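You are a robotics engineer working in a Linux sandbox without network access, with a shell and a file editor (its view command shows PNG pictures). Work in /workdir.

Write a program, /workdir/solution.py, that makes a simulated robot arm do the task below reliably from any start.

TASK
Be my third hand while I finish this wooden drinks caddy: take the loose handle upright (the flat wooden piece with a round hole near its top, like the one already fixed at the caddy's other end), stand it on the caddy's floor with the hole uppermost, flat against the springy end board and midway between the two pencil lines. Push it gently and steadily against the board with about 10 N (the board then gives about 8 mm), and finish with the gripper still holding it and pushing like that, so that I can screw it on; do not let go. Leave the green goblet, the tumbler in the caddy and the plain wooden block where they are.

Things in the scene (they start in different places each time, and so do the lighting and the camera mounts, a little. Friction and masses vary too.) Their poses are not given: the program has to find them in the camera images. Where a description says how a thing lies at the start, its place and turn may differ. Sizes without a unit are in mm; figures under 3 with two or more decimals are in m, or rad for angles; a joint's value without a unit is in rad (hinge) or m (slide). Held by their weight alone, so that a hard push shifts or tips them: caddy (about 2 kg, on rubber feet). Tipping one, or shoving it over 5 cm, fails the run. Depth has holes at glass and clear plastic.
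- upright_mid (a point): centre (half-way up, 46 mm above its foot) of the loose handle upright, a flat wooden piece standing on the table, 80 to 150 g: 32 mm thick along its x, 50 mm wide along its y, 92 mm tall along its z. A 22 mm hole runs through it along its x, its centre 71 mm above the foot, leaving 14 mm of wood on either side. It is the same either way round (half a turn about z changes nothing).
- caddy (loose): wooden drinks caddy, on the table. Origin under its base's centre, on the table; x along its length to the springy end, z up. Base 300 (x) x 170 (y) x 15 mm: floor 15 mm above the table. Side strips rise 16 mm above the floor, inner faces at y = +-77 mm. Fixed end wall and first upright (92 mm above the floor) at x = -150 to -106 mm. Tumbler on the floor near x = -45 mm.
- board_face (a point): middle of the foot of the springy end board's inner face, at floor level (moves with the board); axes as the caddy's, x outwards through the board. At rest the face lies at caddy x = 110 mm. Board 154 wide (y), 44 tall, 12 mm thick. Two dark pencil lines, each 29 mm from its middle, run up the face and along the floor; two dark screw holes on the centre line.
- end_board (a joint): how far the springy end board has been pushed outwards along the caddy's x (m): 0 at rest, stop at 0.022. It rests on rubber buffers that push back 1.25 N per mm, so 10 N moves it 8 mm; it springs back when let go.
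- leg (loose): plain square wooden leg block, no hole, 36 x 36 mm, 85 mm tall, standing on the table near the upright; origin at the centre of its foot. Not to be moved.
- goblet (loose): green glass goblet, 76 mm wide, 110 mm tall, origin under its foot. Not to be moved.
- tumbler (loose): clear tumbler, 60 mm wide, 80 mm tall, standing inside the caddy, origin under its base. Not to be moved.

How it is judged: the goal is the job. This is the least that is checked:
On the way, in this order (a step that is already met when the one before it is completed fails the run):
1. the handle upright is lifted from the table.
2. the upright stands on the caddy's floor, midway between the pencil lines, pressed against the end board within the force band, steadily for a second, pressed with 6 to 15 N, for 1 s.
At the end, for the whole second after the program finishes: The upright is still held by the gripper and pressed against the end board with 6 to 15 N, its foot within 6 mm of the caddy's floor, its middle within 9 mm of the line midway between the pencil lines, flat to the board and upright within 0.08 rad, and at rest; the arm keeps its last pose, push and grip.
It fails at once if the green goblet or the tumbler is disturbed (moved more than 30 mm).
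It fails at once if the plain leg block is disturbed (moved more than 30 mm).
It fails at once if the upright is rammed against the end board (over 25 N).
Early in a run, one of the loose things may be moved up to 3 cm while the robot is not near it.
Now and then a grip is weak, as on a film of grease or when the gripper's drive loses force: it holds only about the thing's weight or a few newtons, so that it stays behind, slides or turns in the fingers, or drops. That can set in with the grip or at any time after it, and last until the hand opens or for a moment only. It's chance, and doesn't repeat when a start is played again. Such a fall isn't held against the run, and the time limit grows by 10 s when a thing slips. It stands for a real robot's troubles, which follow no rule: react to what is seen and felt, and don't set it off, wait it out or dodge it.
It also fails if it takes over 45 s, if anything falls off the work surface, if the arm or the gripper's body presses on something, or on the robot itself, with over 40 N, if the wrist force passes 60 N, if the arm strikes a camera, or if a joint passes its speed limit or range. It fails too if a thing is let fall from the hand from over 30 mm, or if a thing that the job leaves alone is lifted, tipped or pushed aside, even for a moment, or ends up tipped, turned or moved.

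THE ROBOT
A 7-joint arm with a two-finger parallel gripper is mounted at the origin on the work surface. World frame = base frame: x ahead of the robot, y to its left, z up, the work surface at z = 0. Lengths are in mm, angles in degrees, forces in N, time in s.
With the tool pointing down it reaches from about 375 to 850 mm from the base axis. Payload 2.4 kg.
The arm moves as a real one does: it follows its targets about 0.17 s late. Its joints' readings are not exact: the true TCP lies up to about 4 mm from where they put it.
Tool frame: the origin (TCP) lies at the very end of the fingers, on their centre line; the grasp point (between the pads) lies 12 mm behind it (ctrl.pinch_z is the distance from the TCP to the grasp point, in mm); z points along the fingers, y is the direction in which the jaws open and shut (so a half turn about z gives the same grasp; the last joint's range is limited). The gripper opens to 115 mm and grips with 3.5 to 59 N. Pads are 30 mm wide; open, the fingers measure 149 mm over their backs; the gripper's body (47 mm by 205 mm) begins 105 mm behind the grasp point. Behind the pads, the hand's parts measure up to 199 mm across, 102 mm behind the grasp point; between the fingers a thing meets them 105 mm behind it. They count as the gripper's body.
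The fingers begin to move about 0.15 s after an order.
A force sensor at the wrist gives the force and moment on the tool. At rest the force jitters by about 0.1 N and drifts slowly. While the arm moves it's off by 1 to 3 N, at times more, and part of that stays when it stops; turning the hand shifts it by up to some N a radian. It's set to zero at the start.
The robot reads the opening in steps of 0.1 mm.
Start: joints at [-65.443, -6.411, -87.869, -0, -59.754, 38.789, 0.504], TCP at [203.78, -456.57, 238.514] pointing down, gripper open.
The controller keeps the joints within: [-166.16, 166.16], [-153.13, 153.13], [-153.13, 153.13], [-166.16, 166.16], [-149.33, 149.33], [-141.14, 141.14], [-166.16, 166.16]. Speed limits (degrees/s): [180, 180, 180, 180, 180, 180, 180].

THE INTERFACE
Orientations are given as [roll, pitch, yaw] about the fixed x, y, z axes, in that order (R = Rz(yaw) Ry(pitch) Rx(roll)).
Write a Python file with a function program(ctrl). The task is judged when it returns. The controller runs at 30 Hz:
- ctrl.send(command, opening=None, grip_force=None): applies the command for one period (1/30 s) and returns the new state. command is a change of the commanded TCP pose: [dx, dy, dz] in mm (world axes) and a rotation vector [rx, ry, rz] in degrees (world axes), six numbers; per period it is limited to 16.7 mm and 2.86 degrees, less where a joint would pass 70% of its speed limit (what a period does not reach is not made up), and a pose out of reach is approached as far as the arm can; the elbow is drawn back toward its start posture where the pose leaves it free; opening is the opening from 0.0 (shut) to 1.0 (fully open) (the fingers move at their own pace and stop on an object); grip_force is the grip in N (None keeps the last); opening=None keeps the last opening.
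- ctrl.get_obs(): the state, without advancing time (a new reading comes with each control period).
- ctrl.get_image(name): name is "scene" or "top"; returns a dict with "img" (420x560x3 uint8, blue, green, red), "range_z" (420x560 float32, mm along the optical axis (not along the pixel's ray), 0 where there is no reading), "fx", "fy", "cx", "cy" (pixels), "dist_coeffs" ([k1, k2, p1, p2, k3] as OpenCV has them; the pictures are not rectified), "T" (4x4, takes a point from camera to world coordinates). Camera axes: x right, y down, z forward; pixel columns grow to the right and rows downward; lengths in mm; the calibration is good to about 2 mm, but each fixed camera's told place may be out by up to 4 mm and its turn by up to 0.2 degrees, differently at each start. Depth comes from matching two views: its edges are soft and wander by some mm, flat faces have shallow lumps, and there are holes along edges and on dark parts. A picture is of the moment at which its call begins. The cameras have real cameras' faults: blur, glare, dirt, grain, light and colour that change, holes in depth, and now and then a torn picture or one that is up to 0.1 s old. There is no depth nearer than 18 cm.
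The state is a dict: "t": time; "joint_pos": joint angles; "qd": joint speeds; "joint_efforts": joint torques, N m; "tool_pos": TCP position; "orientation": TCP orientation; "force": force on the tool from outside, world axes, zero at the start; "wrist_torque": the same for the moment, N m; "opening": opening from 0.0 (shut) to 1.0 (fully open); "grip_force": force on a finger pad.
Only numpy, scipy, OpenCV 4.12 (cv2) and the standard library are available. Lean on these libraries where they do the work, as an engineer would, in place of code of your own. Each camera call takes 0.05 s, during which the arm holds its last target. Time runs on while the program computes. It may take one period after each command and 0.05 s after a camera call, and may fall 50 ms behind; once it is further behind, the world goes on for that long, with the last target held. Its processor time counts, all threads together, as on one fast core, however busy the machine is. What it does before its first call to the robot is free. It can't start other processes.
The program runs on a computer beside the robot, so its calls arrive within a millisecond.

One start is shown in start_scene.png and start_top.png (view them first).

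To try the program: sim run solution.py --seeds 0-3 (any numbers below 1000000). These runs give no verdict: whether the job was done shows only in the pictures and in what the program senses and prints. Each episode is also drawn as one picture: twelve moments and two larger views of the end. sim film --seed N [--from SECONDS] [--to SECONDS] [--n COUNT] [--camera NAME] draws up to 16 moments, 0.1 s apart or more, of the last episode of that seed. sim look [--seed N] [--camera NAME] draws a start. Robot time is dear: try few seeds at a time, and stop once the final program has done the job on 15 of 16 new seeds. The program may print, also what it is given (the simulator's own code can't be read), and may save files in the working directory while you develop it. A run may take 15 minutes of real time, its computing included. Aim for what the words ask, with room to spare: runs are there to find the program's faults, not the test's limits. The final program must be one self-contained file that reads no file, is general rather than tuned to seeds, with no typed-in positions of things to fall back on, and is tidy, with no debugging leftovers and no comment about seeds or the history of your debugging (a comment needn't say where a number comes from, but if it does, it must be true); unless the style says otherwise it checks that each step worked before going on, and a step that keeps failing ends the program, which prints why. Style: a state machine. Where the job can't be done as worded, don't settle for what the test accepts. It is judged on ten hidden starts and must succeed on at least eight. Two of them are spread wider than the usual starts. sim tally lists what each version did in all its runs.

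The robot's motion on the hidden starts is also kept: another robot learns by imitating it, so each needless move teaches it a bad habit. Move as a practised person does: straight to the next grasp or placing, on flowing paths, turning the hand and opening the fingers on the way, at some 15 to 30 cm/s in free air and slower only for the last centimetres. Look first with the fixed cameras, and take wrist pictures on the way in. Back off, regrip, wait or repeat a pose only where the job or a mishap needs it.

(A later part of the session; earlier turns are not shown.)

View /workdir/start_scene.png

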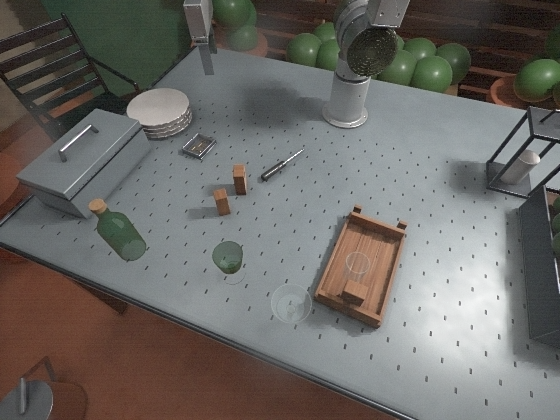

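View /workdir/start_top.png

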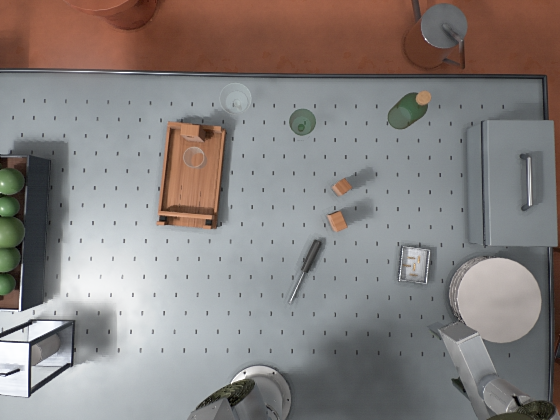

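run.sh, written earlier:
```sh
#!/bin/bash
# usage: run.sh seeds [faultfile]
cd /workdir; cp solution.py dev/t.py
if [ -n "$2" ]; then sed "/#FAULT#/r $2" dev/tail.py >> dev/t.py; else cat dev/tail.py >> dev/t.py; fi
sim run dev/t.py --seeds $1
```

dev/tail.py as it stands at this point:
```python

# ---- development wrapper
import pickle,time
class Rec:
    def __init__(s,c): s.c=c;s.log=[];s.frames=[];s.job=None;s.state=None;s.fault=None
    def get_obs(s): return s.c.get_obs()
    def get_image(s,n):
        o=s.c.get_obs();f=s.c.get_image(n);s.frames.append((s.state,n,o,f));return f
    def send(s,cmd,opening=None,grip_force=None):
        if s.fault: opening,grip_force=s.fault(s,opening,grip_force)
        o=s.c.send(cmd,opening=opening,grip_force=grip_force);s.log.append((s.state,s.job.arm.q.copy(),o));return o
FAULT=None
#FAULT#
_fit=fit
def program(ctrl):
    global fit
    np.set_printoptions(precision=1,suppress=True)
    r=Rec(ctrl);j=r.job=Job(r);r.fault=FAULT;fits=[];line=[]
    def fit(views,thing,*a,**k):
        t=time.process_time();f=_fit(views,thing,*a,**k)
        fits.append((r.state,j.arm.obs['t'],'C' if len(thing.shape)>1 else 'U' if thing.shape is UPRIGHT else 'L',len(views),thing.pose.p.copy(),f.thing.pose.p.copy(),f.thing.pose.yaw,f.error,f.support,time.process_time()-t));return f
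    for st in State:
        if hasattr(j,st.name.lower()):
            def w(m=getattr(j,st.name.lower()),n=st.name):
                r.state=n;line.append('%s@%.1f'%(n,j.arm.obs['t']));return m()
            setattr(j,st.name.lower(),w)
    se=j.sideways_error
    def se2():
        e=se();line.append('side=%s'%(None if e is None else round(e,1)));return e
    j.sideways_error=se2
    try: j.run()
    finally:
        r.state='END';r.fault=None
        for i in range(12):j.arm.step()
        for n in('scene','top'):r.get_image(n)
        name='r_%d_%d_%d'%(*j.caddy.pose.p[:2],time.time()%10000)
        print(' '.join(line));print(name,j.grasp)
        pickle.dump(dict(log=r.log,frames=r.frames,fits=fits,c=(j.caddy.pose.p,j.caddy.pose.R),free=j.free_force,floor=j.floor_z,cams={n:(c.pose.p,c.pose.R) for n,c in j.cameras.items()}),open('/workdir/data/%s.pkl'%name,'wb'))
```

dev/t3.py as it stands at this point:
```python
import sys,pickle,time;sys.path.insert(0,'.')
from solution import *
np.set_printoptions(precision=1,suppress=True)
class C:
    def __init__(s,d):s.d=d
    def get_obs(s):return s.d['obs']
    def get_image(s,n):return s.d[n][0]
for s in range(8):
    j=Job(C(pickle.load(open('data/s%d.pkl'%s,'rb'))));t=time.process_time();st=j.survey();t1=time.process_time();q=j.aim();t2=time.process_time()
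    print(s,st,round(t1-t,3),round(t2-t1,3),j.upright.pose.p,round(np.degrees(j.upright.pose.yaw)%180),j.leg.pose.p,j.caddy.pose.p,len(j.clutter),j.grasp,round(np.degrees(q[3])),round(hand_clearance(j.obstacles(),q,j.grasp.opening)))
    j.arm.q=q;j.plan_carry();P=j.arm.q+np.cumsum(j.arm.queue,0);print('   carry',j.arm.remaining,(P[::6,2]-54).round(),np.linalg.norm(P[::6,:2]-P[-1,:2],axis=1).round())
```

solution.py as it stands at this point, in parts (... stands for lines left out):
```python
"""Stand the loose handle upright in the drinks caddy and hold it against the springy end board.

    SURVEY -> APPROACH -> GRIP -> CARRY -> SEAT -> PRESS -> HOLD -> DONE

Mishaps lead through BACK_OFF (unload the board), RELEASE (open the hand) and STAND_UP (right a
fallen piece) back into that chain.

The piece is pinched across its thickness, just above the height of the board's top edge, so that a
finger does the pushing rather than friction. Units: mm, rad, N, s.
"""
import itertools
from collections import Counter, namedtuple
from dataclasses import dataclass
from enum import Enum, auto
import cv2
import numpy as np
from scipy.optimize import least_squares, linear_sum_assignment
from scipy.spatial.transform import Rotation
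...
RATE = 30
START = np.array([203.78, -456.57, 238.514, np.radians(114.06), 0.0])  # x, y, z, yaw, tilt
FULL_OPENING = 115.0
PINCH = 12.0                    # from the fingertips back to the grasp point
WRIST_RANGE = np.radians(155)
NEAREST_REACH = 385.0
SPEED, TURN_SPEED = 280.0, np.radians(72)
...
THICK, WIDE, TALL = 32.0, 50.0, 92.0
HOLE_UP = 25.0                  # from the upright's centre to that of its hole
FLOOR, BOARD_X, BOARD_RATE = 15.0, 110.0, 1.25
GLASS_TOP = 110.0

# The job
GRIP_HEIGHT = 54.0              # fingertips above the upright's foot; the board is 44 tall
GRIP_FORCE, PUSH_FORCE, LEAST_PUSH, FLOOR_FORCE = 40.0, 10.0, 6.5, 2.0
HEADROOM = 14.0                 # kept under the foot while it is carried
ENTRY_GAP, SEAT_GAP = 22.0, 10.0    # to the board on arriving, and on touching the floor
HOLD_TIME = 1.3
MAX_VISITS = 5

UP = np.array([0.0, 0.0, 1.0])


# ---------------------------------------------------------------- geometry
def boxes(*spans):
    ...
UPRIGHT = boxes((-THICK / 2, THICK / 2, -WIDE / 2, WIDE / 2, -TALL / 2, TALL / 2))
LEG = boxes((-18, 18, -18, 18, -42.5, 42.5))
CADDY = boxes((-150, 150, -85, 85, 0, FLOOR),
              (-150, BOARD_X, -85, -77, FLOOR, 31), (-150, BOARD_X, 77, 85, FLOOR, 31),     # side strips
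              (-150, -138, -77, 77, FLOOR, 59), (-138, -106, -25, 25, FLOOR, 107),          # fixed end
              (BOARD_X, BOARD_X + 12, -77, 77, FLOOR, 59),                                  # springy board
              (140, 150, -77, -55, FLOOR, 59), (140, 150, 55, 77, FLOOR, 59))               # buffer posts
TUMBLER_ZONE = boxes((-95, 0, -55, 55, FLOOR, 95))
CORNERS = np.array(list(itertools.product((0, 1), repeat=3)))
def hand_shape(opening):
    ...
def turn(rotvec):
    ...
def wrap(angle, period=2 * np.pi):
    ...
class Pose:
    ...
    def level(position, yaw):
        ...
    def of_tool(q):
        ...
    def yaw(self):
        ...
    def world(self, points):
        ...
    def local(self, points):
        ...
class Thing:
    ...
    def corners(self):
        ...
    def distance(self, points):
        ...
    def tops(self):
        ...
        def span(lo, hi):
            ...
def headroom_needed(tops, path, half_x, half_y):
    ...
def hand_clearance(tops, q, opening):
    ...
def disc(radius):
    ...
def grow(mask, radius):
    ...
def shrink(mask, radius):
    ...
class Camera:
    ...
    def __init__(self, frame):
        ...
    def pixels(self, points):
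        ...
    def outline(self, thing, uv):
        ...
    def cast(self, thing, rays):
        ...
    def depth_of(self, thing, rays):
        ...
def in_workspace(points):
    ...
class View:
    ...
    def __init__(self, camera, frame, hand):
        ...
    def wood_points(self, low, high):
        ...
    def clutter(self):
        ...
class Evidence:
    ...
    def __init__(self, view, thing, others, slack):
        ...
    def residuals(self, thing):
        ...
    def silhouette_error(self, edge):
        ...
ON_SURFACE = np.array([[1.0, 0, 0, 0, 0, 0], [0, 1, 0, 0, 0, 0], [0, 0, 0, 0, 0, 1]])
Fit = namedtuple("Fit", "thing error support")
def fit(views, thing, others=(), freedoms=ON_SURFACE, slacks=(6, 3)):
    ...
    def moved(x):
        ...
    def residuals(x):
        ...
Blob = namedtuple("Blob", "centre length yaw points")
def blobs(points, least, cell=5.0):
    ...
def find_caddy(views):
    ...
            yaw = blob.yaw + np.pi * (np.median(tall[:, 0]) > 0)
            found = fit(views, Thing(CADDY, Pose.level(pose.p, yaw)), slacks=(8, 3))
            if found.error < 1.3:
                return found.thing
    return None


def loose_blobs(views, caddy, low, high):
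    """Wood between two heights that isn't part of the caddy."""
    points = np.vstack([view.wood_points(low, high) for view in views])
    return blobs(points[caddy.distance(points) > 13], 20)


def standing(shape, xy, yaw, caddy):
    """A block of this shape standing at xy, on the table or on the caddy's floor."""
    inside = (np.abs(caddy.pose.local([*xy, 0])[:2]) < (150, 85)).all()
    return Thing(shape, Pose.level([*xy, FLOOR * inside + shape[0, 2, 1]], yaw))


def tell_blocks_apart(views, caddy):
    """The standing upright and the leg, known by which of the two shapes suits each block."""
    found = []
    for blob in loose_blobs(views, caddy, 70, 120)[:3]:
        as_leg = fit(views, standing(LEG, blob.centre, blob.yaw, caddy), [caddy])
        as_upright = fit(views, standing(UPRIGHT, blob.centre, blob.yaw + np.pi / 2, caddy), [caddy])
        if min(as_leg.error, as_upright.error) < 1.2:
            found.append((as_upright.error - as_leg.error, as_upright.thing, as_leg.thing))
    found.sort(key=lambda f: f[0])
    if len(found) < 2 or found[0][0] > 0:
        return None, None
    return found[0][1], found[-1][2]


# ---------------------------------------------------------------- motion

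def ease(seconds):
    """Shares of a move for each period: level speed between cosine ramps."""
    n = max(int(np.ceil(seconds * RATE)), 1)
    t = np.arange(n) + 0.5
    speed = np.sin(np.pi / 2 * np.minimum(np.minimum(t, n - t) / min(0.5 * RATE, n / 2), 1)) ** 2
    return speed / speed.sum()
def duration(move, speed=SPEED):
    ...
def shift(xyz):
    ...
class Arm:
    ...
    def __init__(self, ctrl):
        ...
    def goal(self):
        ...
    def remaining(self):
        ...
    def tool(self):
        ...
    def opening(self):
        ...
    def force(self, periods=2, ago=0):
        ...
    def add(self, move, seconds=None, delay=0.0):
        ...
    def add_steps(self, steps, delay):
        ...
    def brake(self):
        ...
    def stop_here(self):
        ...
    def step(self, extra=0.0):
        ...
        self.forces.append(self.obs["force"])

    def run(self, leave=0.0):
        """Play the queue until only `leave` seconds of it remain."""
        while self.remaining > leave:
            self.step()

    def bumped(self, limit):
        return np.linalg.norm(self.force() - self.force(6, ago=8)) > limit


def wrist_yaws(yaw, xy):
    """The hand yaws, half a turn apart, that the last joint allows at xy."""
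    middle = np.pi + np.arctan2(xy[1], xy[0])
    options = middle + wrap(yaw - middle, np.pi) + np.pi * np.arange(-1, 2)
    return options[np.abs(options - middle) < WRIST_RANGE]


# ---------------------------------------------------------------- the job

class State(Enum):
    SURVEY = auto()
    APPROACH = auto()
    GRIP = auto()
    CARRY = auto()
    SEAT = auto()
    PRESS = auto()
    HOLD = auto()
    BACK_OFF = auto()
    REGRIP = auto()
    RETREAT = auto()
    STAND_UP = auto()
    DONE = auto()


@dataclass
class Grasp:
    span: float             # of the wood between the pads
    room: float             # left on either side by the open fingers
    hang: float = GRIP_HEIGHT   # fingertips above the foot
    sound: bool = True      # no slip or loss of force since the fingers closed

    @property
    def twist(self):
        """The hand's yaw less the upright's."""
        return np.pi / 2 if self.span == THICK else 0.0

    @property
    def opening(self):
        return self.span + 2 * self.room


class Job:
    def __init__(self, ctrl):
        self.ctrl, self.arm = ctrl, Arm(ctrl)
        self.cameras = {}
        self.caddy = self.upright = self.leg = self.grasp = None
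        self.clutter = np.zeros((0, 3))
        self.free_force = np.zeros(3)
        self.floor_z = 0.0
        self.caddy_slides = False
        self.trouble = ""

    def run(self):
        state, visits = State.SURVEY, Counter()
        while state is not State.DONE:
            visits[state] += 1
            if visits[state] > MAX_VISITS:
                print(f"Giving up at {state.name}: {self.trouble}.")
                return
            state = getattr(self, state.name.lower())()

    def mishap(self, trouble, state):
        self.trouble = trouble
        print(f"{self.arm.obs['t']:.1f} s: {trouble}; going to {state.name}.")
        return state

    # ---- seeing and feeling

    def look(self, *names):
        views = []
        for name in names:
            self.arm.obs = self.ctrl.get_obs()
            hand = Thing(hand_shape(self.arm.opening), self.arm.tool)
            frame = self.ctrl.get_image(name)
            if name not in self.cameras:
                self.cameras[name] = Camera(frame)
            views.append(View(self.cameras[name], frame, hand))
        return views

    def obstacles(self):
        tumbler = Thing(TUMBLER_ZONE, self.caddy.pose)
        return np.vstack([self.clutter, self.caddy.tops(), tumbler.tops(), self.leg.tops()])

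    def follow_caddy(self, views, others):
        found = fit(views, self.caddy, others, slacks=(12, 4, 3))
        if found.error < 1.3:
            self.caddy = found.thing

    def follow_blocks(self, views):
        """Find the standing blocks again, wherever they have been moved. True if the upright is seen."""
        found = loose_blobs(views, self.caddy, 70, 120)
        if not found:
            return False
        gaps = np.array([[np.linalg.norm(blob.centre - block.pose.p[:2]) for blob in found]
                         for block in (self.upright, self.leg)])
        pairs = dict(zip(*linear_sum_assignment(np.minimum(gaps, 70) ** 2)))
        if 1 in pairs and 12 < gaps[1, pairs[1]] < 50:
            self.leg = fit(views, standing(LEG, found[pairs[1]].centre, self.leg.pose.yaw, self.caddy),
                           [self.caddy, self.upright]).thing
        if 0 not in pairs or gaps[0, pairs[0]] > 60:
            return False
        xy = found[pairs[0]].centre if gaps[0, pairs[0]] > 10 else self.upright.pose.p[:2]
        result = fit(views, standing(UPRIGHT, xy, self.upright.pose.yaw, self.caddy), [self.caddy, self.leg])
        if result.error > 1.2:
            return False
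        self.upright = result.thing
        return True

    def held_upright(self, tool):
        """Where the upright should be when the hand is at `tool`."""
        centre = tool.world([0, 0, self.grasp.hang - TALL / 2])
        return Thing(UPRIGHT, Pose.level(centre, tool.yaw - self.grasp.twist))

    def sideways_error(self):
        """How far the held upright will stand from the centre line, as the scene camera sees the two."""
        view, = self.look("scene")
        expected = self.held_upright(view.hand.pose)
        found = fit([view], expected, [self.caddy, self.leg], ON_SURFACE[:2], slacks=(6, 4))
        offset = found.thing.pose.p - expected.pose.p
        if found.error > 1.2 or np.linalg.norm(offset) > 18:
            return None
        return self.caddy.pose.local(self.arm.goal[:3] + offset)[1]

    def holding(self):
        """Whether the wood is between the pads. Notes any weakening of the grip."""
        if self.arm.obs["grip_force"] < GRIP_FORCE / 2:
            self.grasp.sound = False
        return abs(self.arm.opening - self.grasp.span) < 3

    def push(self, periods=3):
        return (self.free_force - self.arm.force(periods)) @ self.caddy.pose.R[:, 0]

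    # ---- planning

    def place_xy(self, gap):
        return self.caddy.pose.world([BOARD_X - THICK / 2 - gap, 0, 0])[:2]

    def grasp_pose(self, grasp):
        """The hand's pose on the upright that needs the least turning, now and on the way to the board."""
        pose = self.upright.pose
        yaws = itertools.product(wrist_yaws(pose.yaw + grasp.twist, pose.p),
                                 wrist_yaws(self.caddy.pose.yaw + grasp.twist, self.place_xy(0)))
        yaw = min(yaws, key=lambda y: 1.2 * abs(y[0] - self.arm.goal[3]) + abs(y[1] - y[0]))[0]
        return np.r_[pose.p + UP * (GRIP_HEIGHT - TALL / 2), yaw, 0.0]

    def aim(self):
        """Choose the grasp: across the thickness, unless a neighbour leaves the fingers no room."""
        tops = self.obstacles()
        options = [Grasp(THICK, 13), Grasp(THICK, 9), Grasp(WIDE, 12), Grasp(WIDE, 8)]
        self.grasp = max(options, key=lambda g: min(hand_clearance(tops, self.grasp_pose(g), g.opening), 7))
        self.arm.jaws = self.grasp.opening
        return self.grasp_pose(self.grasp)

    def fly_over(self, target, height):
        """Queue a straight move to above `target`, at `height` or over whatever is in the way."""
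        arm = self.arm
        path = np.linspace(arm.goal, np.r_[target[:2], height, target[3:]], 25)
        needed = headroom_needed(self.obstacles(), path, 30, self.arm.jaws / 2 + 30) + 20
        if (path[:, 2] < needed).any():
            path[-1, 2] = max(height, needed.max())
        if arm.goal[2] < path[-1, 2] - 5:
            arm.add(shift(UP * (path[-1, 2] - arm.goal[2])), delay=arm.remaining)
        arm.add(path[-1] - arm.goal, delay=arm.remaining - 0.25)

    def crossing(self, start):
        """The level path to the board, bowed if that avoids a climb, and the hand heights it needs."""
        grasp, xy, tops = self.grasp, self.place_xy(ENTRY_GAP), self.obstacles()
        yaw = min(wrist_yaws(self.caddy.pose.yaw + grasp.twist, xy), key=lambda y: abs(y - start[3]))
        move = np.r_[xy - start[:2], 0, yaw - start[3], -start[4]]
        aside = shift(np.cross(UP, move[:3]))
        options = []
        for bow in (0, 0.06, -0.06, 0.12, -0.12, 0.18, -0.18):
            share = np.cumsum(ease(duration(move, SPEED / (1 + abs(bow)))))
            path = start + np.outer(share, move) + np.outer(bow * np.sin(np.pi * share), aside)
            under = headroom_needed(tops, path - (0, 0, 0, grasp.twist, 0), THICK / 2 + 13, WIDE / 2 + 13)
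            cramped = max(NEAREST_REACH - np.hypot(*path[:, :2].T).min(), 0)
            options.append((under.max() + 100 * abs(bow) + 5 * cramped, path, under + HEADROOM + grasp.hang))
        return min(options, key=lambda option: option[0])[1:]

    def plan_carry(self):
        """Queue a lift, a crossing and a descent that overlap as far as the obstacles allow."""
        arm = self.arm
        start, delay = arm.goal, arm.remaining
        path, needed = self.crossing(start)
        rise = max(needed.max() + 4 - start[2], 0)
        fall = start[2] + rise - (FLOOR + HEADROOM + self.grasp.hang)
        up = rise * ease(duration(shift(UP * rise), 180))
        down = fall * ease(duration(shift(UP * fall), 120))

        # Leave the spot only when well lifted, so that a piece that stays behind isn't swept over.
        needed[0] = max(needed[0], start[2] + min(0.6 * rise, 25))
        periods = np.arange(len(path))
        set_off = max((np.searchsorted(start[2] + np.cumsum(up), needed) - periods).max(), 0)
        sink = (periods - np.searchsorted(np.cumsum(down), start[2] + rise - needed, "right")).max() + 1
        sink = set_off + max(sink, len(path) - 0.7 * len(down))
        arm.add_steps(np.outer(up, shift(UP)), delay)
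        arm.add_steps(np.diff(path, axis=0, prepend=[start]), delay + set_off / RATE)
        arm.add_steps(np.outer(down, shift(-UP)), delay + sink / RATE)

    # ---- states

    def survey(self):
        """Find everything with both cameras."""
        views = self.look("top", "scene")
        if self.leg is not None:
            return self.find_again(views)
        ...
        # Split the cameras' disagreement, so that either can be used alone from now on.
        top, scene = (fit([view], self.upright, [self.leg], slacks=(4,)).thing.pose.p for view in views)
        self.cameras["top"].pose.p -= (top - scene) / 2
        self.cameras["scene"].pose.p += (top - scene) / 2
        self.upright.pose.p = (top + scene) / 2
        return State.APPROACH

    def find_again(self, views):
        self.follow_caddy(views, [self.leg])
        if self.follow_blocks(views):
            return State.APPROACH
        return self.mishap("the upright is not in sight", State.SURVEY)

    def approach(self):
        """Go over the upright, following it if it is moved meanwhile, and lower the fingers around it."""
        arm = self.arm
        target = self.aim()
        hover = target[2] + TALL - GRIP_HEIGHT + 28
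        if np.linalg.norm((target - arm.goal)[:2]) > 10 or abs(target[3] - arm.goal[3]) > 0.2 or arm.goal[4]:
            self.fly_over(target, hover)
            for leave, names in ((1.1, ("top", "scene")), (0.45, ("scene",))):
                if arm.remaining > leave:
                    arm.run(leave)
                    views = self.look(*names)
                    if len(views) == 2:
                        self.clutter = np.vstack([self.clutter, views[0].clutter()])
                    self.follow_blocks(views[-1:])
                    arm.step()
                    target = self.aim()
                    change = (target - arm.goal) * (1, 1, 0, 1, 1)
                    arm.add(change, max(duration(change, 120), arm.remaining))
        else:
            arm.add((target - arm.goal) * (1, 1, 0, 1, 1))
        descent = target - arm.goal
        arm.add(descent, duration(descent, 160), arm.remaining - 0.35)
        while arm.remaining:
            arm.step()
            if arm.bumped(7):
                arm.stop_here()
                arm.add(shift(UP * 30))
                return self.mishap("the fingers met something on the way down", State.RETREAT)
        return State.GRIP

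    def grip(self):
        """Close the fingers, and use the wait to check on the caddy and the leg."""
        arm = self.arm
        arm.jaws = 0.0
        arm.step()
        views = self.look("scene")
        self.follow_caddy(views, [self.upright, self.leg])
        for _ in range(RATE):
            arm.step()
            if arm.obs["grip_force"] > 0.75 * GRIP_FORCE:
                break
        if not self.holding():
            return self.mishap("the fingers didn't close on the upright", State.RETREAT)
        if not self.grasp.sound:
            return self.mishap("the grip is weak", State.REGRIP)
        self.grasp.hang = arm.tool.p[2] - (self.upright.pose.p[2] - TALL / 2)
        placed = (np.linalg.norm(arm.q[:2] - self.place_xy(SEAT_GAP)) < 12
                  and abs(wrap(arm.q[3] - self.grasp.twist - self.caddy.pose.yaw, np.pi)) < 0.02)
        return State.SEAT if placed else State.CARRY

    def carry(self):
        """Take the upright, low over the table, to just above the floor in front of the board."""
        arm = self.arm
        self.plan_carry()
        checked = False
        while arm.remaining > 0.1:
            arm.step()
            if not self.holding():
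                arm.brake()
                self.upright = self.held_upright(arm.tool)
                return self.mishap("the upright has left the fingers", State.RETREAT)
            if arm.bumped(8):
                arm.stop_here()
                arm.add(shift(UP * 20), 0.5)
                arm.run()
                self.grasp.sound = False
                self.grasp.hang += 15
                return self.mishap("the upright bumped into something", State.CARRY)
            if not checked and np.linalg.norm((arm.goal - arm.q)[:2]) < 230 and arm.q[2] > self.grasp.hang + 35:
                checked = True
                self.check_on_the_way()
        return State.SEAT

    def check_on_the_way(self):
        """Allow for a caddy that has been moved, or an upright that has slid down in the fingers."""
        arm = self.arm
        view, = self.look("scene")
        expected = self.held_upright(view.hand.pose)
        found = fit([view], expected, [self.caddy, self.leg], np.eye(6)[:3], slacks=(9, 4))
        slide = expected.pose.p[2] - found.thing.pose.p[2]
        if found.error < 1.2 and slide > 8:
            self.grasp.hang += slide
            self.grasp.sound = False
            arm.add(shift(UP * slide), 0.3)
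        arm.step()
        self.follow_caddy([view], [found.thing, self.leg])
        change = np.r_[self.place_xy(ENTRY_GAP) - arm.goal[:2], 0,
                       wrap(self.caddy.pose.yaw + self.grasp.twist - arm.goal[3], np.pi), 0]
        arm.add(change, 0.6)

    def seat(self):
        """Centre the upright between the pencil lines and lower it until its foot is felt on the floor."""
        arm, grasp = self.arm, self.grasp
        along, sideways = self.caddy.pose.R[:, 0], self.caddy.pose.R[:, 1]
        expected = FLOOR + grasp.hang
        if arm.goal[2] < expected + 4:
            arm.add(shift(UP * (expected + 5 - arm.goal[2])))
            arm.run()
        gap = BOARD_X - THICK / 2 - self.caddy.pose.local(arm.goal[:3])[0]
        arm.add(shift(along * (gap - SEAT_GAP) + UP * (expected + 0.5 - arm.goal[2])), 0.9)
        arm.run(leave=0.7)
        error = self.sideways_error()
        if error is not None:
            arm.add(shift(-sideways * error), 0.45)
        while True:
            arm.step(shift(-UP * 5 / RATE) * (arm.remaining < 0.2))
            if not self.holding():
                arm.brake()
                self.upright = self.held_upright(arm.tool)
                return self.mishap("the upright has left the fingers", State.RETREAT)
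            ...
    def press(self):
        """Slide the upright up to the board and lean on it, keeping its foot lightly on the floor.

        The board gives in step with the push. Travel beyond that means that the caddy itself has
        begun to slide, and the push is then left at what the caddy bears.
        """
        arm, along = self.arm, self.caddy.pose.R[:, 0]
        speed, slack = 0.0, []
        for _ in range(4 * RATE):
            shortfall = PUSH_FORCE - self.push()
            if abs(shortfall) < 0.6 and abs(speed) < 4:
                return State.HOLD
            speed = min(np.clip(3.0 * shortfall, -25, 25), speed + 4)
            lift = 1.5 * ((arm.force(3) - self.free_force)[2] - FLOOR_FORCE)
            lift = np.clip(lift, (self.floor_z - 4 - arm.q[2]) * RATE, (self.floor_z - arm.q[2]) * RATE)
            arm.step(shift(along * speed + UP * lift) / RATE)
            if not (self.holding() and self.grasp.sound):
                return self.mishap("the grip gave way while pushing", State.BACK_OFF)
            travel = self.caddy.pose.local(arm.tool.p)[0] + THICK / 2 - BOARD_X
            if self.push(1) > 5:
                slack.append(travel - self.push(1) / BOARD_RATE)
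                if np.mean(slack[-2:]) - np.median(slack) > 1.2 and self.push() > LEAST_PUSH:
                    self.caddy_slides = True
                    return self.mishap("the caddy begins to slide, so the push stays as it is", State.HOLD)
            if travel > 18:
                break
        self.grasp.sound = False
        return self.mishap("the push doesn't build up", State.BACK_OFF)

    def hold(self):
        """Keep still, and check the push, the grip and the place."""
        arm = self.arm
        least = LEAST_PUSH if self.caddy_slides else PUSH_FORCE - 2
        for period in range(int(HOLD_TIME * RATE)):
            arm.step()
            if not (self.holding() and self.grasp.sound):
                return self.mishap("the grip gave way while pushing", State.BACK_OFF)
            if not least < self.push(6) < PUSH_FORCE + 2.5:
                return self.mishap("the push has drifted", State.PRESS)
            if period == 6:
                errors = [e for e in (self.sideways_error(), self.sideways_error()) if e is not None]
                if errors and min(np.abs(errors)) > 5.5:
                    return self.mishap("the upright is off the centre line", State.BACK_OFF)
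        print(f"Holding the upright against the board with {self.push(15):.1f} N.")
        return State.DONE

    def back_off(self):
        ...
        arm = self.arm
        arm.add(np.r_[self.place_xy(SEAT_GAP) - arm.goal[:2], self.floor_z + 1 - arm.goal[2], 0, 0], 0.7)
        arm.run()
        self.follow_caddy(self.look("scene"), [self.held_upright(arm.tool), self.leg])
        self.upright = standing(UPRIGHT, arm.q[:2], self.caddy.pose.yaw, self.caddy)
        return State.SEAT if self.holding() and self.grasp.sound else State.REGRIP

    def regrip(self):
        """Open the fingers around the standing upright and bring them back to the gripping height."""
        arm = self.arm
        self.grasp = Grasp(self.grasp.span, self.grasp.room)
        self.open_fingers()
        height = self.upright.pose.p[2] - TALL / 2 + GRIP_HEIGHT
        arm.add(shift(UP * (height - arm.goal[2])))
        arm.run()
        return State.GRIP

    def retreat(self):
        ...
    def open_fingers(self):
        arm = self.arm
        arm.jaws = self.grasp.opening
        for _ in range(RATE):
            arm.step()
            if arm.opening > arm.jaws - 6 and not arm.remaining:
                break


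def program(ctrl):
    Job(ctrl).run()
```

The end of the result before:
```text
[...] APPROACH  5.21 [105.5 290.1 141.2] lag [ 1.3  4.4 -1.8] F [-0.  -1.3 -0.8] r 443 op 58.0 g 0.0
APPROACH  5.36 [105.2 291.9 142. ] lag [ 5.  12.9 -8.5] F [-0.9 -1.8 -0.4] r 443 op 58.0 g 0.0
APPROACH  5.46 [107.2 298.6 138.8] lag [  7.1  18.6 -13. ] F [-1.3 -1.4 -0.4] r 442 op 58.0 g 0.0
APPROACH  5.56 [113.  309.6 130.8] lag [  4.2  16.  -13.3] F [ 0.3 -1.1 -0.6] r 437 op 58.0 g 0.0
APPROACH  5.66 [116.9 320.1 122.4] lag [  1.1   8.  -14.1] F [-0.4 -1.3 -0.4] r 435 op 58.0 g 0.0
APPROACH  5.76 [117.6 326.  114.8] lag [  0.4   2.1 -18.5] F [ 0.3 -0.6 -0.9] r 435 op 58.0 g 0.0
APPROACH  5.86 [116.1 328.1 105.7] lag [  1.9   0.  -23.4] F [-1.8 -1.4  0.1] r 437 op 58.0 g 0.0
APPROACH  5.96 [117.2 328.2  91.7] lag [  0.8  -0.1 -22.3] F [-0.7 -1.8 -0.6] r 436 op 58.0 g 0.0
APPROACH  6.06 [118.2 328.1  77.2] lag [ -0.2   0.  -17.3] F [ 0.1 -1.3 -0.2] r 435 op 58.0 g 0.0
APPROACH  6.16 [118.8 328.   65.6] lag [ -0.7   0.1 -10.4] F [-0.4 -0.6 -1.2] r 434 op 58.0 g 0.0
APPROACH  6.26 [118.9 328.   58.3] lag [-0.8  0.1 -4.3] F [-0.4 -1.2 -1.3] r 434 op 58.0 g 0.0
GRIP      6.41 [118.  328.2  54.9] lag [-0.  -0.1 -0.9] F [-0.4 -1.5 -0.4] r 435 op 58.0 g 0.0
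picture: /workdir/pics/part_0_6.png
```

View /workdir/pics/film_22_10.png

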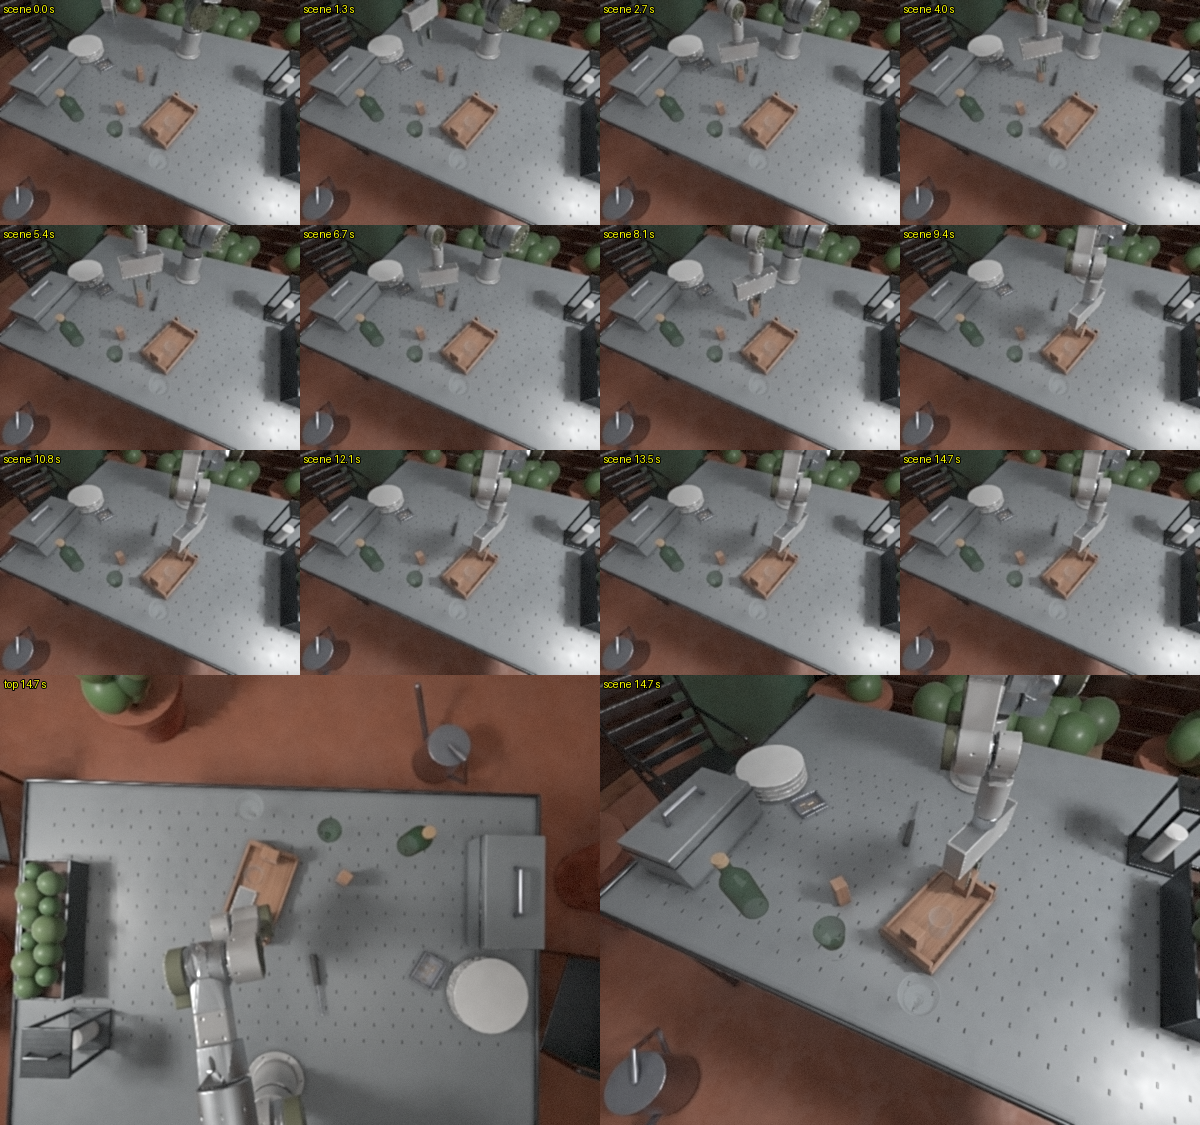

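```bash
cd /workdir; python3 - <<'E'
s=open('solution.py').read()
def between(a,b,new):
    global s
    i=s.index(a);j=s.index(b,i);s=s[:i]+new+s[j:]
def rep(a,b):
    global s
    assert s.count(a)==1,(a,s.count(a));s=s.replace(a,b)
between('Mishaps lead','The piece is pinched','''Mishaps lead back into that chain through SET_DOWN or BACK_OFF and then REGRIP (a weak grip),
RETREAT and STEP_ASIDE (a lost piece), and STAND_UP (a piece that has fallen over).

''')
rep('''    RETREAT = auto()
''','''    RETREAT = auto()
    SET_DOWN = auto()
    STEP_ASIDE = auto()
''')
rep("6.5, 2.0","6.5, 3.0");rep("lift = 1.5 *","lift = 2.2 *");rep("travel > 18","travel > 22")
between('def standing(','def tell_blocks','''def surface_height(xy, caddy):
    return FLOOR if (np.abs(caddy.pose.local([*xy, 0])[:2]) < (150, 85)).all() else 0.0


def standing(shape, xy, yaw, caddy):
    """A block of this shape standing at xy, on the table or on the caddy's floor."""
    return Thing(shape, Pose.level([*xy, surface_height(xy, caddy) + shape[0, 2, 1]], yaw))


''')
rep('''# ---------------------------------------------------------------- motion
''','''def find_fallen(views, caddy, leg):
    """The upright after a mishap: standing, lying on a face or on an edge, or with one end propped up."""
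    found = [blob for blob in loose_blobs(views, [caddy, leg], 22, 120) if blob.length > 25]
    if not found:
        return None
    blob, others = found[0], [caddy, leg]
    surface = surface_height(blob.centre, caddy)
    if np.percentile(blob.points[:, 2], 90) - surface > 78:
        guesses = [standing(UPRIGHT, blob.centre, blob.yaw + k * np.pi / 4, caddy) for k in range(4)]
        freedoms = ON_SURFACE
    else:
        lying = turn(UP * blob.yaw) @ turn([0, np.pi / 2, 0])
        guesses = [Thing(UPRIGHT, Pose(np.r_[blob.centre, surface + height / 2], lying @ turn(UP * roll)))
                   for height, roll in ((THICK, 0), (WIDE, np.pi / 2))]
        freedoms = np.eye(6)
    best = min((fit(views, guess, others, freedoms, (7, 4)) for guess in guesses), key=lambda f: f.error)
    return best.thing if best.error < 1.0 else None


def hole_evidence(views, upright):
    """Positive if the hole is seen at the +z end of the upright, negative if at the other end."""
    angles = np.linspace(0, 2 * np.pi, 12, endpoint=False)
    circle = np.c_[0 * angles, np.cos(angles), np.sin(angles)]
    evidence = 0.0
    for view in views:
        eye = upright.pose.local(view.camera.pose.p)
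        if abs(eye[0]) < 0.25 * np.linalg.norm(eye):
            continue
        contrasts = []
        for end in (1, -1):
            points = upright.pose.world(np.vstack([5 * circle, 17 * circle])
                                        + (np.sign(eye[0]) * THICK / 2, 0, end * HOLE_UP))
            columns, rows = np.round(view.camera.pixels(points)).astype(int).T
            index = np.clip(rows, 0, view.depth.shape[0] - 1), np.clip(columns, 0, view.depth.shape[1] - 1)
            if np.median(np.abs(view.depth[index] - view.camera.pose.local(points)[:, 2])) < 20:
                look = np.c_[np.log(view.light[index] + 10), 3 * view.warmth[index]]
                contrasts.append(np.abs(look[:12] - np.median(look[12:], axis=0)).sum(1).mean())
        if len(contrasts) == 2:
            evidence += contrasts[0] - contrasts[1]
    return evidence


# ---------------------------------------------------------------- motion
''')
between('def loose_blobs','def surface_height','''def loose_blobs(views, known, low, high):
    """Wood between two heights that isn't part of the known things."""
    points = np.vstack([view.wood_points(low, high) for view in views])
    for thing in known:
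        points = points[thing.distance(points) > 13]
    return blobs(points, 20)


''')
rep("loose_blobs(views, caddy, 70","loose_blobs(views, [caddy], 70");rep("loose_blobs(views, self.caddy, 70","loose_blobs(views, [self.caddy], 70")
between('    def find_again','    def approach','''    def find_again(self, views):
        self.follow_caddy(views, [self.leg])
        self.upright = find_fallen(views, self.caddy, self.leg)
        if self.upright is None:
            return self.mishap("the upright is not in sight", State.STEP_ASIDE)
        if self.upright.pose.R[2, 2] > 0.99:
            return State.APPROACH
        evidence = hole_evidence(views, self.upright)
        if abs(evidence) < 0.12:
            return self.mishap("the upright lies with its hole out of sight", State.STEP_ASIDE)
        if evidence < 0:
            self.upright.pose.R = self.upright.pose.R @ turn([np.pi, 0, 0])
        return self.mishap("the upright has fallen over", State.STAND_UP)

''')
between('    def sideways_error','    def holding','''    def offset_in_caddy(self):
        """Where the held upright is, less where the joints put it, in the caddy's axes. None if unclear."""
        view, = self.look("scene")
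        expected = self.held_upright(view.hand.pose)
        found = fit([view], expected, [self.caddy, self.leg], ON_SURFACE[:2], slacks=(6, 4))
        offset = (found.thing.pose.p - expected.pose.p) @ self.caddy.pose.R
        return offset if found.error < 1.2 and np.linalg.norm(offset) < 20 else None

    def measure_slide(self, view):
        """How far the upright has slid down in the fingers. None if unclear."""
        expected = self.held_upright(view.hand.pose)
        found = fit([view], expected, [self.caddy, self.leg], np.eye(6)[:3], slacks=(9, 4))
        return expected.pose.p[2] - found.thing.pose.p[2] if found.error < 1.2 else None

''')
rep('''        while arm.remaining:
            arm.step()
            if arm.bumped(7):
                arm.stop_here()
                arm.add(shift(UP * 30))
                return self.mishap("the fingers met something on the way down", State.RETREAT)
        return State.GRIP
''','''        if not arm.run_gently():
            return self.mishap("the fingers met something on the way down", State.RETREAT)
        return State.GRIP
''')
rep('''    def bumped(self, limit):
        return np.linalg.norm(self.force() - self.force(6, ago=8)) > limit
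''','''    def run_gently(self):
        """Play the queue, but stop on meeting something. True if it was played out."""
        while self.remaining:
            self.step()
            if self.bumped():
                self.stop_here()
                return False
        return True

    def bumped(self):
        return np.linalg.norm(self.force() - self.force(6, ago=8)) > 7

    def close(self):
        self.jaws = 0.0
        for _ in range(RATE):
            self.step()
            if self.obs["grip_force"] > 0.75 * GRIP_FORCE:
                break

    def open(self, opening):
        self.jaws = opening
        for _ in range(RATE):
            self.step()
            if self.opening > opening - 6 and not self.remaining:
                break

    def touch_down(self, expected):
        """Play the queue, then creep down until a surface is felt, at about the expected hand height.

        Returns how far above that height the hand stopped, and the force felt just before.
        """
        queued = len(self.forces)
        while True:
            self.step(shift(-UP * 5 / RATE) * (self.remaining < 0.2))
            above, free = self.tool.p[2] - expected, self.force(6, ago=4)
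            if above < -4 or (self.force() - free)[2] > (1.5 if above < 2 else 3.5):
                break
        self.queue = self.queue[:0]
        self.add(shift(UP * (self.tool.p[2] - 0.3 - self.q[2])), 1 / RATE)
        return above, free
''')
rep("        queued = len(self.forces)\n","")
rep('''        for _ in range(RATE):
            arm.step()
            if arm.obs["grip_force"] > 0.75 * GRIP_FORCE:
                break
        if not self.holding():''','''        arm.close()
        if not self.holding():''')
between('    def carry(self)','    def press','''    def carry(self):
        """Take the upright, low over the table, to just above the floor in front of the board."""
        arm, was_sound = self.arm, self.grasp.sound
        self.plan_carry()
        checked = False
        while arm.remaining > 0.1:
            arm.step()
            if not checked and np.linalg.norm((arm.goal - arm.q)[:2]) < 230 and arm.q[2] > self.grasp.hang + 35:
                checked = True
                self.check_on_the_way()
            if not self.holding():
                arm.brake()
                return self.mishap("the upright has left the fingers", State.RETREAT)
            if was_sound and not self.grasp.sound:
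                arm.brake()
                return self.mishap("the grip is slipping", State.SET_DOWN)
            if arm.bumped():
                arm.stop_here()
                arm.add(shift(UP * 20), 0.5)
                return self.mishap("the upright bumped into something", State.SET_DOWN)
        return State.SEAT

    def check_on_the_way(self):
        """See that the upright hasn't slid in the fingers, and follow the caddy if it has been moved."""
        arm = self.arm
        view, = self.look("scene")
        if (self.measure_slide(view) or 0) > 9:
            self.grasp.sound = False
        arm.step()
        self.follow_caddy([view], [self.held_upright(view.hand.pose), self.leg])
        arm.add(np.r_[self.place_xy(ENTRY_GAP) - arm.goal[:2], 0,
                      wrap(self.caddy.pose.yaw + self.grasp.twist - arm.goal[3], np.pi), 0], 0.6)

    def seat(self):
        """Centre the upright between the pencil lines and lower it until its foot is felt on the floor."""
        arm = self.arm
        expected = FLOOR + self.grasp.hang
        if arm.goal[2] < expected + 4:
            arm.add(shift(UP * (expected + 5 - arm.goal[2])))
            arm.run()
        arm.add(shift(np.r_[self.place_xy(SEAT_GAP), expected + 0.5] - arm.goal[:3]), 0.9)
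        if arm.run_gently(leave=0.7):
            offset = self.offset_in_caddy()
            if offset is not None:
                arm.add(shift(-self.caddy.pose.R @ offset), 0.5)
        above, self.free_force = arm.touch_down(expected)
        self.floor_z = arm.tool.p[2]
        self.upright = standing(UPRIGHT, arm.q[:2], self.caddy.pose.yaw, self.caddy)
        if not self.holding():
            return self.mishap("the upright has left the fingers", State.RETREAT)
        if abs(above) > 4 or not self.grasp.sound:
            return self.mishap("the grip has slipped", State.REGRIP)
        return State.PRESS

''')
rep('''    def run_gently(self):
        """Play the queue, but stop on meeting something. True if it was played out."""
        while self.remaining:''','''    def run_gently(self, leave=0.0):
        """As run, but stop on meeting something. True if nothing was met."""
        while self.remaining > leave:''')
rep('''                errors = [e for e in (self.sideways_error(), self.sideways_error()) if e is not None]
                if errors and min(np.abs(errors)) > 5.5:''','''                offsets = [o for o in (self.offset_in_caddy(), self.offset_in_caddy()) if o is not None]
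                if offsets and np.abs((self.caddy.pose.local(arm.tool.p) + offsets)[:, 1]).min() > 5.5:''')
between('    def regrip(self)','def program','''    def set_down(self):
        """Stand a slipping upright on the table below or, if there is no room, take it on to the caddy."""
        arm, grasp = self.arm, self.grasp
        grasp.sound = False
        arm.run()
        here = arm.q - (0, 0, 0, grasp.twist, 0)
        slide = self.measure_slide(*self.look("scene"))
        if not self.holding():
            return self.mishap("the upright has left the fingers", State.RETREAT)
        slide = 20 if slide is None else max(slide, 0)
        at_start = np.linalg.norm(here[:2] - self.upright.pose.p[:2]) < 12
        if not at_start and headroom_needed(self.obstacles(), here[None], 45, 40)[0] > 0:
            grasp.hang += slide
            return State.CARRY
        self.upright = standing(UPRIGHT, here[:2], here[3], self.caddy)
        lowest = self.upright.pose.p[2] - TALL / 2 + grasp.hang
        arm.add(shift(UP * min(lowest + slide + 10 - arm.goal[2], 0)))
        rest = lowest - arm.goal[2]
        arm.add(shift(UP * rest), abs(rest) / 30 + 0.3, arm.remaining - 0.2)
        arm.run_gently()
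        return State.REGRIP

    def regrip(self):
        """Open the fingers around the standing upright and bring them back to the gripping height."""
        arm = self.arm
        self.grasp = Grasp(self.grasp.span, self.grasp.room)
        arm.open(self.grasp.opening)
        change = self.upright.pose.p[2] - TALL / 2 + GRIP_HEIGHT - arm.goal[2]
        if abs(change) > 2:
            arm.add(shift(UP * change))
            arm.run()
        return State.GRIP

    def retreat(self):
        """Open the fingers and lift them clear."""
        arm = self.arm
        arm.open(self.grasp.opening)
        arm.add(np.r_[0, 0, max(CLEAR_HEIGHT - arm.goal[2], 0), 0, -arm.goal[4]])
        arm.run()
        return State.SURVEY

    def step_aside(self):
        """Swing the arm about its base, out of the cameras' way."""
        arm = self.arm
        bearing = np.arctan2(arm.q[1], arm.q[0])
        swing = -0.55 if bearing > -0.5 else 0.8
        xy = 450 * np.array([np.cos(bearing + swing), np.sin(bearing + swing)])
        self.fly_over(np.r_[xy, 0, arm.q[3] + swing, 0], 200)
        arm.run()
        return State.SURVEY

    def stand_up(self):
        """Pinch the lying upright with a leaning hand, and lean the other way to set it on its foot."""
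        arm = self.arm
        plan = self.plan_stand_up()
        if plan is None:
            return self.mishap("the hand has no room at the fallen upright", State.STEP_ASIDE)
        self.grasp, pick, place = plan
        arm.jaws = self.grasp.opening
        self.fly_over(pick, CLEAR_HEIGHT)
        arm.add(pick - arm.goal, duration(pick - arm.goal, 130), arm.remaining - 0.2)
        if not arm.run_gently():
            return self.mishap("the fingers met something on the way down", State.RETREAT)
        arm.close()
        if not (self.holding() and self.grasp.sound):
            return self.mishap("the fingers didn't get hold of the fallen upright", State.RETREAT)

        under = headroom_needed(self.obstacles(), np.linspace(pick, place, 15), 65, 55).max()
        arm.add(shift(UP * (under + 75 - pick[2])))
        arm.add((place - pick) * (1, 1, 0, 1, 1), delay=arm.remaining - 0.3)
        arm.add(shift(UP * (place[2] + 10 - arm.goal[2])), delay=arm.remaining - 0.2)
        arm.add(shift(-UP * 8), 0.6, arm.remaining - 0.15)
        if arm.run_gently(leave=0.5):
            arm.touch_down(place[2])
        return State.RETREAT


''')
rep('''    # ---- states
''','''    def plan_stand_up(self):
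        """The grasp, and the hand's poses on the lying and on the righted upright. None without room."""
        pose, tops = self.upright.pose, self.obstacles()
        on_face = abs(pose.R[2, 0]) > abs(pose.R[2, 1])
        grasp = Grasp(WIDE if on_face else THICK, 12)
        axis = pose.R[:, 2]
        heading, righting = np.arctan2(axis[1], axis[0]), np.arccos(axis[2])
        above_centre = 11.0 if on_face else 6.0

        def hand_at(point, yaw, tilt):
            return np.r_[Pose.of_tool(np.r_[point, yaw, tilt]).world([0, 0, PINCH]), yaw, tilt]

        spots = [pose.p[:2] + reach * np.array([np.cos(angle), np.sin(angle)])
                 for reach in (0, 70, 140, 210) for angle in np.arange(8 if reach else 1) * np.pi / 4]
        spots = [xy for xy in spots if NEAREST_REACH + 60 < np.linalg.norm(xy) < 680
                 and headroom_needed(tops, np.r_[xy, 0, 0][None], 55, 55)[0] == 0]
        yaws = wrist_yaws(heading, pose.p, WRIST_RANGE - 0.6)
        yaw = min(yaws, key=lambda y: abs(y - self.arm.q[3]))
        sense = np.sign(np.cos(yaw - heading))
        for xy, lean in itertools.product(spots, np.radians([45, 35, 55, 25])):
            pick = hand_at(pose.p + UP * above_centre, yaw, sense * lean)
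            point = np.r_[xy - above_centre * np.array([np.cos(heading), np.sin(heading)]), TALL / 2]
            place = hand_at(point, yaw, sense * (lean - righting))
            if (hand_clearance(tops, pick, grasp.opening) > 4 and hand_clearance(tops, place, grasp.opening) > 12):
                return grasp, pick, place
        return None

    # ---- states
''')
rep("def wrist_yaws(yaw, xy):","def wrist_yaws(yaw, xy, limit=WRIST_RANGE):");rep("< WRIST_RANGE]","< limit]")
rep("HOLD_TIME = 1.3","CLEAR_HEIGHT = 140.0             # fingertips over anything that stands in the caddy\nHOLD_TIME = 1.3")
open('solution.py','w').write(s)
t=open('dev/tail.py').read()
t=t.replace("j.sideways_error","j.offset_in_caddy").replace("None if e is None else round(e,1)","None if e is None else (e+j.caddy.pose.local(j.arm.tool.p)*[0,1,0]*(r.state=='HOLD'))[:2]")
t=t.replace("    try: j.run()","    ms=j.measure_slide\n    def ms2(v):\n        e=ms(v);line.append('slide=%s'%(e and round(e,1)));return e\n    j.measure_slide=ms2\n    try: j.run()")
open('dev/tail.py','w').write(t)
E
cat > dev/t4.py <<'E'
exec(open('dev/t3.py').read().split('for s in')[0])
for s in range(8):
    j=Job(C(pickle.load(open('data/s%d.pkl'%s,'rb'))));j.survey();v=j.look('top','scene')
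    e=j.upright.pose.local(v[1].camera.pose.p);f=find_fallen(v[1:],j.caddy,j.leg)
    print(s,round(abs(e[0])/np.linalg.norm(e),2),round(hole_evidence(v,j.upright),2),f.pose.p-j.upright.pose.p,round(np.degrees(wrap(f.pose.yaw-j.upright.pose.yaw,np.pi))))
E
python3 dev/t4.py
cat > dev/f_drop.py <<'E'
def FAULT(s,opening,force):
    n=sum(l[0]=='CARRY' for l in s.log)
    if s.state=='CARRY' and 28<=n<32: return (s.job.grasp.span+3)/115,force
    return opening,force
E
dev/run.sh 2-5 dev/f_drop.py
```

```text
0 0.63 0.77 [-0.1 -0.   0. ] 1
1 0.09 0.0 [ 0.1 -0.   0. ] 0
2 0.03 0.0 [-0.6  0.8  0. ] -5
3 0.61 1.03 [-0.2 -0.1  0. ] 4
4 0.66 1.1 [-0.1 -0.   0. ] 3
5 0.55 0.63 [0.1 0.  0. ] -1
6 0.33 1.25 [ 0. -0.  0.] -2
7 0.59 0.42 [0. 0. 0.] 0
seed 2: ran (29.07 s, 0.24 s of it while the program computed)
  peaks (forces smoothed over 0.04 s; joint_speed as a share of its limit): {'wrist_N': 10.53, 'joint_speed': 0.62}
  printed:
    4.8 s: the grip is slipping; going to SET_DOWN.
    8.7 s: the fingers didn't close on the upright; going to RETREAT.
    10.2 s: the upright has fallen over; going to STAND_UP.
    Holding the upright against the board with 10.1 N.
    SURVEY@0.0 APPROACH@0.1 GRIP@3.2 CARRY@3.7 SET_DOWN@4.8 slide=46.3 REGRIP@7.0 GRIP@7.7 RETREAT@8.7 SURVEY@10.2 STAND_UP@10.2 RETREAT@16.8 SURVEY@18.3 APPROACH@18.4 GRIP@21.0 CARRY@21.4 slide=-1.1 SEAT@23.4 side=[0.7 1.9] PRESS@24.5 HOLD@25.9 side=[ 1.7 -1.4] side=[ 1.2 -1.1]
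    r_588_96_2063 Grasp(span=32.0, room=13, hang=np.float64(54.478013441559284), sound=True)
seed 3: ran (19.41 s, 0.59 s of it while the program computed)
  peaks (forces smoothed over 0.04 s; joint_speed as a share of its limit): {'wrist_N': 3.85, 'joint_speed': 0.33}
  printed:
    4.8 s: the grip is slipping; going to SET_DOWN.
    8.3 s: the fingers didn't close on the upright; going to RETREAT.
    9.8 s: the upright lies with its hole out of sight; going to STEP_ASIDE.
    12.0 s: the upright has fallen over; going to STAND_UP.
    12.0 s: the hand has no room at the fallen upright; going to STEP_ASIDE.
    14.0 s: the upright has fallen over; going to STAND_UP.
    14.0 s: the hand has no room at the fallen upright; going to STEP_ASIDE.
    15.6 s: the upright has fallen over; going to STAND_UP.
    15.6 s: the hand has no room at the fallen upright; going to STEP_ASIDE.
    Giving up at SURVEY: the hand has no room at the fallen upright.
    SURVEY@0.0 APPROACH@0.1 GRIP@3.3 CARRY@3.7 slide=-1.2 SET_DOWN@4.8 slide=25.9 REGRIP@6.6 GRIP@7.2 RETREAT@8.3 SURVEY@9.8 STEP_ASIDE@9.8 SURVEY@11.9 STAND_UP@12.0 STEP_ASIDE@12.0 SURVEY@13.9 STAND_UP@14.0 STEP_ASIDE@14.0 SURVEY@15.6 STAND_UP@15.6 STEP_ASIDE@15.6
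    r_577_54_2057 Grasp(span=32.0, room=13, hang=54.0, sound=False)
seed 4: ran (28.92 s, 0.26 s of it while the program computed)
  peaks (forces smoothed over 0.04 s; joint_speed as a share of its limit): {'wrist_N': 11.35, 'joint_speed': 0.59}
  printed:
    4.2 s: the grip is slipping; going to SET_DOWN.
    8.1 s: the fingers didn't close on the upright; going to RETREAT.
    9.6 s: the upright has fallen over; going to STAND_UP.
    Holding the upright against the board with 10.2 N.
    SURVEY@0.0 APPROACH@0.1 GRIP@2.7 CARRY@3.1 SET_DOWN@4.2 slide=47.7 REGRIP@6.4 GRIP@7.0 RETREAT@8.1 SURVEY@9.6 STAND_UP@9.6 RETREAT@16.2 SURVEY@17.8 APPROACH@17.8 GRIP@20.5 CARRY@20.9 slide=-3.5 SEAT@23.4 side=[2.4 0.5] PRESS@24.5 HOLD@25.7 side=[ 3.6 -3.3] side=[ 1.8 -3.1]
    r_509_237_2061 Grasp(span=32.0, room=13, hang=np.float64(54.49860804951146), sound=True)
seed 5: ran (19.18 s, 0.72 s of it while the program computed)
  peaks (forces smoothed over 0.04 s; joint_speed as a share of its limit): {'wrist_N': 3.42, 'joint_speed': 0.43}
  printed:
    4.5 s: the grip is slipping; going to SET_DOWN.
    8.4 s: the fingers didn't close on the upright; going to RETREAT.
    9.9 s: the upright has fallen over; going to STAND_UP.
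    9.9 s: the hand has no room at the fallen upright; going to STEP_ASIDE.
    12.1 s: the upright has fallen over; going to STAND_UP.
    12.1 s: the hand has no room at the fallen upright; going to STEP_ASIDE.
    14.1 s: the upright has fallen over; going to STAND_UP.
    14.1 s: the hand has no room at the fallen upright; going to STEP_ASIDE.
    15.8 s: the upright has fallen over; going to STAND_UP.
    15.8 s: the hand has no room at the fallen upright; going to STEP_ASIDE.
    Giving up at SURVEY: the hand has no room at the fallen upright.
    SURVEY@0.0 APPROACH@0.1 GRIP@3.0 CARRY@3.4 SET_DOWN@4.5 slide=40.5 REGRIP@6.7 GRIP@7.3 RETREAT@8.4 SURVEY@9.9 STAND_UP@9.9 STEP_ASIDE@9.9 SURVEY@12.1 STAND_UP@12.1 STEP_ASIDE@12.1 SURVEY@14.1 STAND_UP@14.1 STEP_ASIDE@14.1 SURVEY@15.7 STAND_UP@15.8 STEP_ASIDE@15.8
    r_576_151_2056 Grasp(span=32.0, room=13, hang=54.0, sound=False)
seed 2 drawn, picture: /workdir/pics/film_26_2.png
seed 3 drawn, picture: /workdir/pics/film_26_3.png
seed 4 drawn, picture: /workdir/pics/film_26_4.png
seed 5 drawn, picture: /workdir/pics/film_26_5.png
4 run
```

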